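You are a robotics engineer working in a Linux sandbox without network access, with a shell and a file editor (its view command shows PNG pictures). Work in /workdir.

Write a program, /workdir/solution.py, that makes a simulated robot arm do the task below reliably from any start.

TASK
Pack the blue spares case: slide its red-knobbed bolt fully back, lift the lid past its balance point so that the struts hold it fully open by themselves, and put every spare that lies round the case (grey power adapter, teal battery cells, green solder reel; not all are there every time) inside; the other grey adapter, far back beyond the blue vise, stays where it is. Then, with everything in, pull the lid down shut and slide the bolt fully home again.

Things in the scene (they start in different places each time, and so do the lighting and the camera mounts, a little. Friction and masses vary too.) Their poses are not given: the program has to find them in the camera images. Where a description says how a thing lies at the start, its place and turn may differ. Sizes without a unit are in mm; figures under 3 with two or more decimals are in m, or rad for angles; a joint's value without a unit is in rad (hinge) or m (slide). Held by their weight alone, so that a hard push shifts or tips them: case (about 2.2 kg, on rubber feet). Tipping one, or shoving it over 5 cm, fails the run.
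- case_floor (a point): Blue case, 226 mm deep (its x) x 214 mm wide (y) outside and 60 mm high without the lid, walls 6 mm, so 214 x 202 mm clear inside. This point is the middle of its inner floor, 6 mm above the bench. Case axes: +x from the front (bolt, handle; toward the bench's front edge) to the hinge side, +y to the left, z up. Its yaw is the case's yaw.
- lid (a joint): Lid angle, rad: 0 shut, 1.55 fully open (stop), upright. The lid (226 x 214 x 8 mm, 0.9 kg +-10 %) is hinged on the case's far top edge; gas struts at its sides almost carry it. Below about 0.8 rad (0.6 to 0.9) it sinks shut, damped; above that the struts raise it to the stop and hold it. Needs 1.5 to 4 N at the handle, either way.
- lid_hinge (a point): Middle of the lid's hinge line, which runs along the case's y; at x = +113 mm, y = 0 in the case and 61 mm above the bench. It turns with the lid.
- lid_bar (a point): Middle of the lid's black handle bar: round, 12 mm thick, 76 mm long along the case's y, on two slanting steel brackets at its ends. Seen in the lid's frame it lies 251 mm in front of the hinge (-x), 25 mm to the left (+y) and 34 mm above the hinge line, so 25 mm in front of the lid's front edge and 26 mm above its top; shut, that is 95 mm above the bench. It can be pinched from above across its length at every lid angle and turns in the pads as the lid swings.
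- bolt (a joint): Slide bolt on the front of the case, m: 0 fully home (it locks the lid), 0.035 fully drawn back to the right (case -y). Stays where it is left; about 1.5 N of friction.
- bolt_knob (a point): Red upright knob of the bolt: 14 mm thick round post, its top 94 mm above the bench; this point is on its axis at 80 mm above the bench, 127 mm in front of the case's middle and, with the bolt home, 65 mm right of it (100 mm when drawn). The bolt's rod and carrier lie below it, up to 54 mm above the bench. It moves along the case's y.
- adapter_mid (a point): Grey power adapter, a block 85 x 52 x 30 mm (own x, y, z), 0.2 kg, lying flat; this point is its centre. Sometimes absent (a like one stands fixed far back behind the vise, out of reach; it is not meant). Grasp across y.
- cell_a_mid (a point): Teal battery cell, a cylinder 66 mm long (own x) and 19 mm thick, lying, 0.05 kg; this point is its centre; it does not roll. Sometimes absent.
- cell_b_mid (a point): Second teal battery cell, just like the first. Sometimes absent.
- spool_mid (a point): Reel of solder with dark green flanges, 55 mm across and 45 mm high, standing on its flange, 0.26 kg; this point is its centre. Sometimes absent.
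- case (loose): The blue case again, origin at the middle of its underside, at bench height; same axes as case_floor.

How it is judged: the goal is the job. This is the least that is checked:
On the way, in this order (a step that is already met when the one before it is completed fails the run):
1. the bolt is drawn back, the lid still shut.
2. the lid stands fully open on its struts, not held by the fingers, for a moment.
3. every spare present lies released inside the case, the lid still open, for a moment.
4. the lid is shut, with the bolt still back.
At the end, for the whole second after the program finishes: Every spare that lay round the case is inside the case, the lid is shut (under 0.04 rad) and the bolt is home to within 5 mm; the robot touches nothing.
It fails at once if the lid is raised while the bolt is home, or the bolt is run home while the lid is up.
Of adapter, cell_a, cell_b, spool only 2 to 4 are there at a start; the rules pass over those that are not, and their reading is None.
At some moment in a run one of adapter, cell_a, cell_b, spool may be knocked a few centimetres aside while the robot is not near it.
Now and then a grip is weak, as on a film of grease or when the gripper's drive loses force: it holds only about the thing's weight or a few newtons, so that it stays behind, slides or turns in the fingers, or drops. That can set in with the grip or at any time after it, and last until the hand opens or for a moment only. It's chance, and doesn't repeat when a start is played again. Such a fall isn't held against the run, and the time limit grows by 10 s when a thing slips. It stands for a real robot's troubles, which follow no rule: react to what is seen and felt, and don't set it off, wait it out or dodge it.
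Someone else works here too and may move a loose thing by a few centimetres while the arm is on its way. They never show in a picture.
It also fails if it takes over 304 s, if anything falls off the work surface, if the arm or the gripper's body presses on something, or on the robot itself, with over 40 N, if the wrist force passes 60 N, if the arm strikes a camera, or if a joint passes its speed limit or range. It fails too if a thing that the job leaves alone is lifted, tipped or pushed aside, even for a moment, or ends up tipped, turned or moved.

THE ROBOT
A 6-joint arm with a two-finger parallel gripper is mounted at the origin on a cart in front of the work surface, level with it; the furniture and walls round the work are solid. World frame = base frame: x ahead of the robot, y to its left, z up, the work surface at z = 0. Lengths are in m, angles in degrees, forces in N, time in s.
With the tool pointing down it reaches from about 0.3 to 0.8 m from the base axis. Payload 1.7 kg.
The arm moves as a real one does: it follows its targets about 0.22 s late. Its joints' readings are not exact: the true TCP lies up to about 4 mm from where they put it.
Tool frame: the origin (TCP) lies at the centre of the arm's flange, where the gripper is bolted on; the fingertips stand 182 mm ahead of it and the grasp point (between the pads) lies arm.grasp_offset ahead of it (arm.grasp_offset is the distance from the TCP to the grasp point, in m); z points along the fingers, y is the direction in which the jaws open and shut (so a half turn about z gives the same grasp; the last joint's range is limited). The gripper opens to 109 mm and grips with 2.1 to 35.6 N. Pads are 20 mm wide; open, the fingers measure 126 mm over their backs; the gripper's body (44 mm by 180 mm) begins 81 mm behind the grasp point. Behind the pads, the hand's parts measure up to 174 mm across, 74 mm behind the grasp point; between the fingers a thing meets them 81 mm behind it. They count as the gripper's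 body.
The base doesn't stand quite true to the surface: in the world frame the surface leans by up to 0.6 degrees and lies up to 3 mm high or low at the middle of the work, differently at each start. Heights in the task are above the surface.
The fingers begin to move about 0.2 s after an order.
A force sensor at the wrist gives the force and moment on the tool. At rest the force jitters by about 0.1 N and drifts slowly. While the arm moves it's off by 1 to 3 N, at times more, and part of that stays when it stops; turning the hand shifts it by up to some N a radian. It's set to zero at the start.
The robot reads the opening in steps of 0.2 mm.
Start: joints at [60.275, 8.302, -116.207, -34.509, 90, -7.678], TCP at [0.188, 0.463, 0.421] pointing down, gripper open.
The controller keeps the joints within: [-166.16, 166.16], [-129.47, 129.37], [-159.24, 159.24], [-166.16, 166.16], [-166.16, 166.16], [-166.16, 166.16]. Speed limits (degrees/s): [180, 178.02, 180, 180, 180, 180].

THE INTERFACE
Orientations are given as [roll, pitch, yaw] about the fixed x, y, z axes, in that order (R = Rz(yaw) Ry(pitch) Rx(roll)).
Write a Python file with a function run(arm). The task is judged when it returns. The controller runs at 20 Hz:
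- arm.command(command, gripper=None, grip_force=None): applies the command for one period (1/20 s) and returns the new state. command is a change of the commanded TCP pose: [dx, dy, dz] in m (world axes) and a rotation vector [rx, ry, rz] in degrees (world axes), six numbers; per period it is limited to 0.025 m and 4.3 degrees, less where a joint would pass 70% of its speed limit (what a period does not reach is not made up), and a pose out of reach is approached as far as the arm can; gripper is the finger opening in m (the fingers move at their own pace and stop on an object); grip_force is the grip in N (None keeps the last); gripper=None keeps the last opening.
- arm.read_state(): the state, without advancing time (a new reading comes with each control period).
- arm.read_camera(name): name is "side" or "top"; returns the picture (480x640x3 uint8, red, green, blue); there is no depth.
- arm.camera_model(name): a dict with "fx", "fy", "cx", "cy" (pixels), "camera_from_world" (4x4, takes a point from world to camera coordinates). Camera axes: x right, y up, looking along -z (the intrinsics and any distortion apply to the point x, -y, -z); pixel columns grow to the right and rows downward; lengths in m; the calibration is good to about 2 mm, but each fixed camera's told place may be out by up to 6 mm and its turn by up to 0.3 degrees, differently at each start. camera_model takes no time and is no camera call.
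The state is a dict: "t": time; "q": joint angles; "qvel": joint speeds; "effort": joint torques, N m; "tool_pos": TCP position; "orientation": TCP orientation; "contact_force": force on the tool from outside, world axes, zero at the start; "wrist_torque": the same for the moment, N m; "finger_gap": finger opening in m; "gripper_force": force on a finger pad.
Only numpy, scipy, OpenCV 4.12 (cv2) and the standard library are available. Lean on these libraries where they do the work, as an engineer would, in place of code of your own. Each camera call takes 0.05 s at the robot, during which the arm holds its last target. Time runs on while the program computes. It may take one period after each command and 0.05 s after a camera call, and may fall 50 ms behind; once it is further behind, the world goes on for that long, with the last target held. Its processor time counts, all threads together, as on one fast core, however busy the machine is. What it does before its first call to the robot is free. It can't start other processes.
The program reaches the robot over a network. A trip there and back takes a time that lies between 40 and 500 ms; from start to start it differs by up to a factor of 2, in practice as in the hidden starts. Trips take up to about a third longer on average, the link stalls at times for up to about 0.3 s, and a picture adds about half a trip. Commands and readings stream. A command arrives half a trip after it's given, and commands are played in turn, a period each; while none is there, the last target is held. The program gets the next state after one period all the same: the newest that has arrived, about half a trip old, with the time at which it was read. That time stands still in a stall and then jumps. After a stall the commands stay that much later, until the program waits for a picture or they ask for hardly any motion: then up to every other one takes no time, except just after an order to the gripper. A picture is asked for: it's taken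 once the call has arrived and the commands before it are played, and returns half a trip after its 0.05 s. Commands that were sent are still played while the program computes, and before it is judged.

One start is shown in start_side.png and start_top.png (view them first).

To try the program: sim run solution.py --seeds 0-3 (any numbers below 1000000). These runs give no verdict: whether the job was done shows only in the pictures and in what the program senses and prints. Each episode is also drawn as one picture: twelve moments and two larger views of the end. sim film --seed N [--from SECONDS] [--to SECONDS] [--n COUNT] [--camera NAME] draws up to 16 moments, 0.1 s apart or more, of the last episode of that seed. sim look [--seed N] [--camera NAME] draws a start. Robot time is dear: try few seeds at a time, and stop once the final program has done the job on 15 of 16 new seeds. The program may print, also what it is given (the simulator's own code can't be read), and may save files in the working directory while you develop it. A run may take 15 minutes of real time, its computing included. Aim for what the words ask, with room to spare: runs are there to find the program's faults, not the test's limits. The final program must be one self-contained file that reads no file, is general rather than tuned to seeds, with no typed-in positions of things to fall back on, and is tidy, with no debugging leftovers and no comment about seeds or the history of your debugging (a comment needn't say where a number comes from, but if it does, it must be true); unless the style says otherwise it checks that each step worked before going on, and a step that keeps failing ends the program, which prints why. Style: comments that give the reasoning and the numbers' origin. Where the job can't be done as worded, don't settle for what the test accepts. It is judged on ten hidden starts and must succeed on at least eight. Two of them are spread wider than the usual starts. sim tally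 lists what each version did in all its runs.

View /workdir/start_side.png

View /workdir/start_top.png

```bash
cd /workdir; ls -la; sim --help; sim run --help; sim look --help; sim film --help; nproc; python3 -V
```

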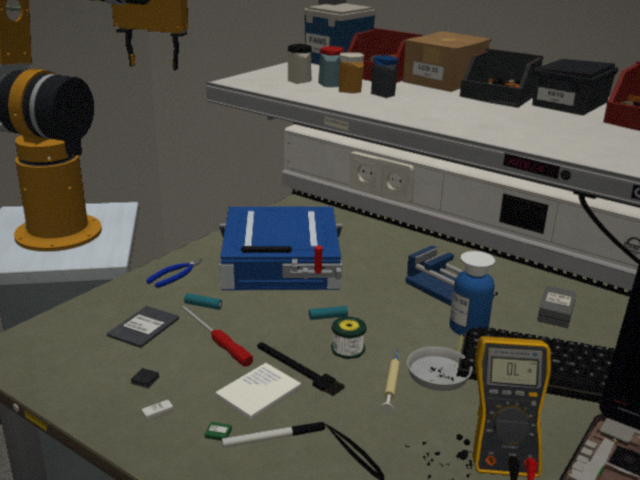

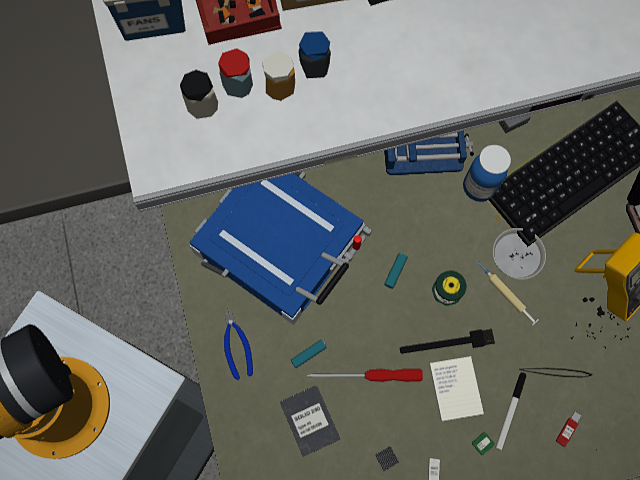

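```text
total 908
drwxr-xr-x  3 agent agent   4096 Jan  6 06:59 .
drwxr-xr-x 23 root  root    4096 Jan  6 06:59 ..
drwxr-xr-x  2 agent agent   4096 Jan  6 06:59 pics
-rw-r--r--  1 agent agent 492645 Jan  1  1970 start_side.png
-rw-r--r--  1 agent agent 418051 Jan  1  1970 start_top.png
usage: sim [-h] {run,look,film,tally} ...

positional arguments:
  {run,look,film,tally}

options:
  -h, --help            show this help message and exit
usage: sim run [-h] [--seeds SEEDS] [--film] program

positional arguments:
  program

options:
  -h, --help     show this help message and exit
  --seeds SEEDS
  --film
usage: sim look [-h] [--seed SEED] [--camera CAMERA]

options:
  -h, --help       show this help message and exit
  --seed SEED
  --camera CAMERA
usage: sim film [-h] [--seed SEED] [--from START] [--to STOP] [--n N]
                [--camera CAMERA]

options:
  -h, --help       show this help message and exit
  --seed SEED
  --from START
  --to STOP
  --n N
  --camera CAMERA
4
Python 3.13.15
```

```bash
cd /workdir; for s in 0 1 2 3; do sim look --seed $s; done; ls -la pics; sim tally; python3 -c "import matplotlib; print(matplotlib.__version__)"; python3 -c "import scipy, cv2; print(scipy.__version__, cv2.__version__)"
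```

```text
picture: /workdir/pics/look_1.png
picture: /workdir/pics/look_2.png
picture: /workdir/pics/look_3.png
picture: /workdir/pics/look_4.png
total 1912
drwxr-xr-x 2 agent agent   4096 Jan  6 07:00 .
drwxr-xr-x 3 agent agent   4096 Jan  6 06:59 ..
-rw-r--r-- 1 agent agent 484326 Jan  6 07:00 look_1.png
-rw-r--r-- 1 agent agent 481876 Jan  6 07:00 look_2.png
-rw-r--r-- 1 agent agent 484555 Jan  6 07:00 look_3.png
-rw-r--r-- 1 agent agent 490740 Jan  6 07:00 look_4.png
no runs yet
1.16.1 4.12.0
Traceback (most recent call last):
  File "<string>", line 1, in <module>
    import matplotlib; print(matplotlib.__version__)
    ^^^^^^^^^^^^^^^^^
ModuleNotFoundError: No module named 'matplotlib'
```

View /workdir/pics/look_1.png

View /workdir/pics/look_2.png

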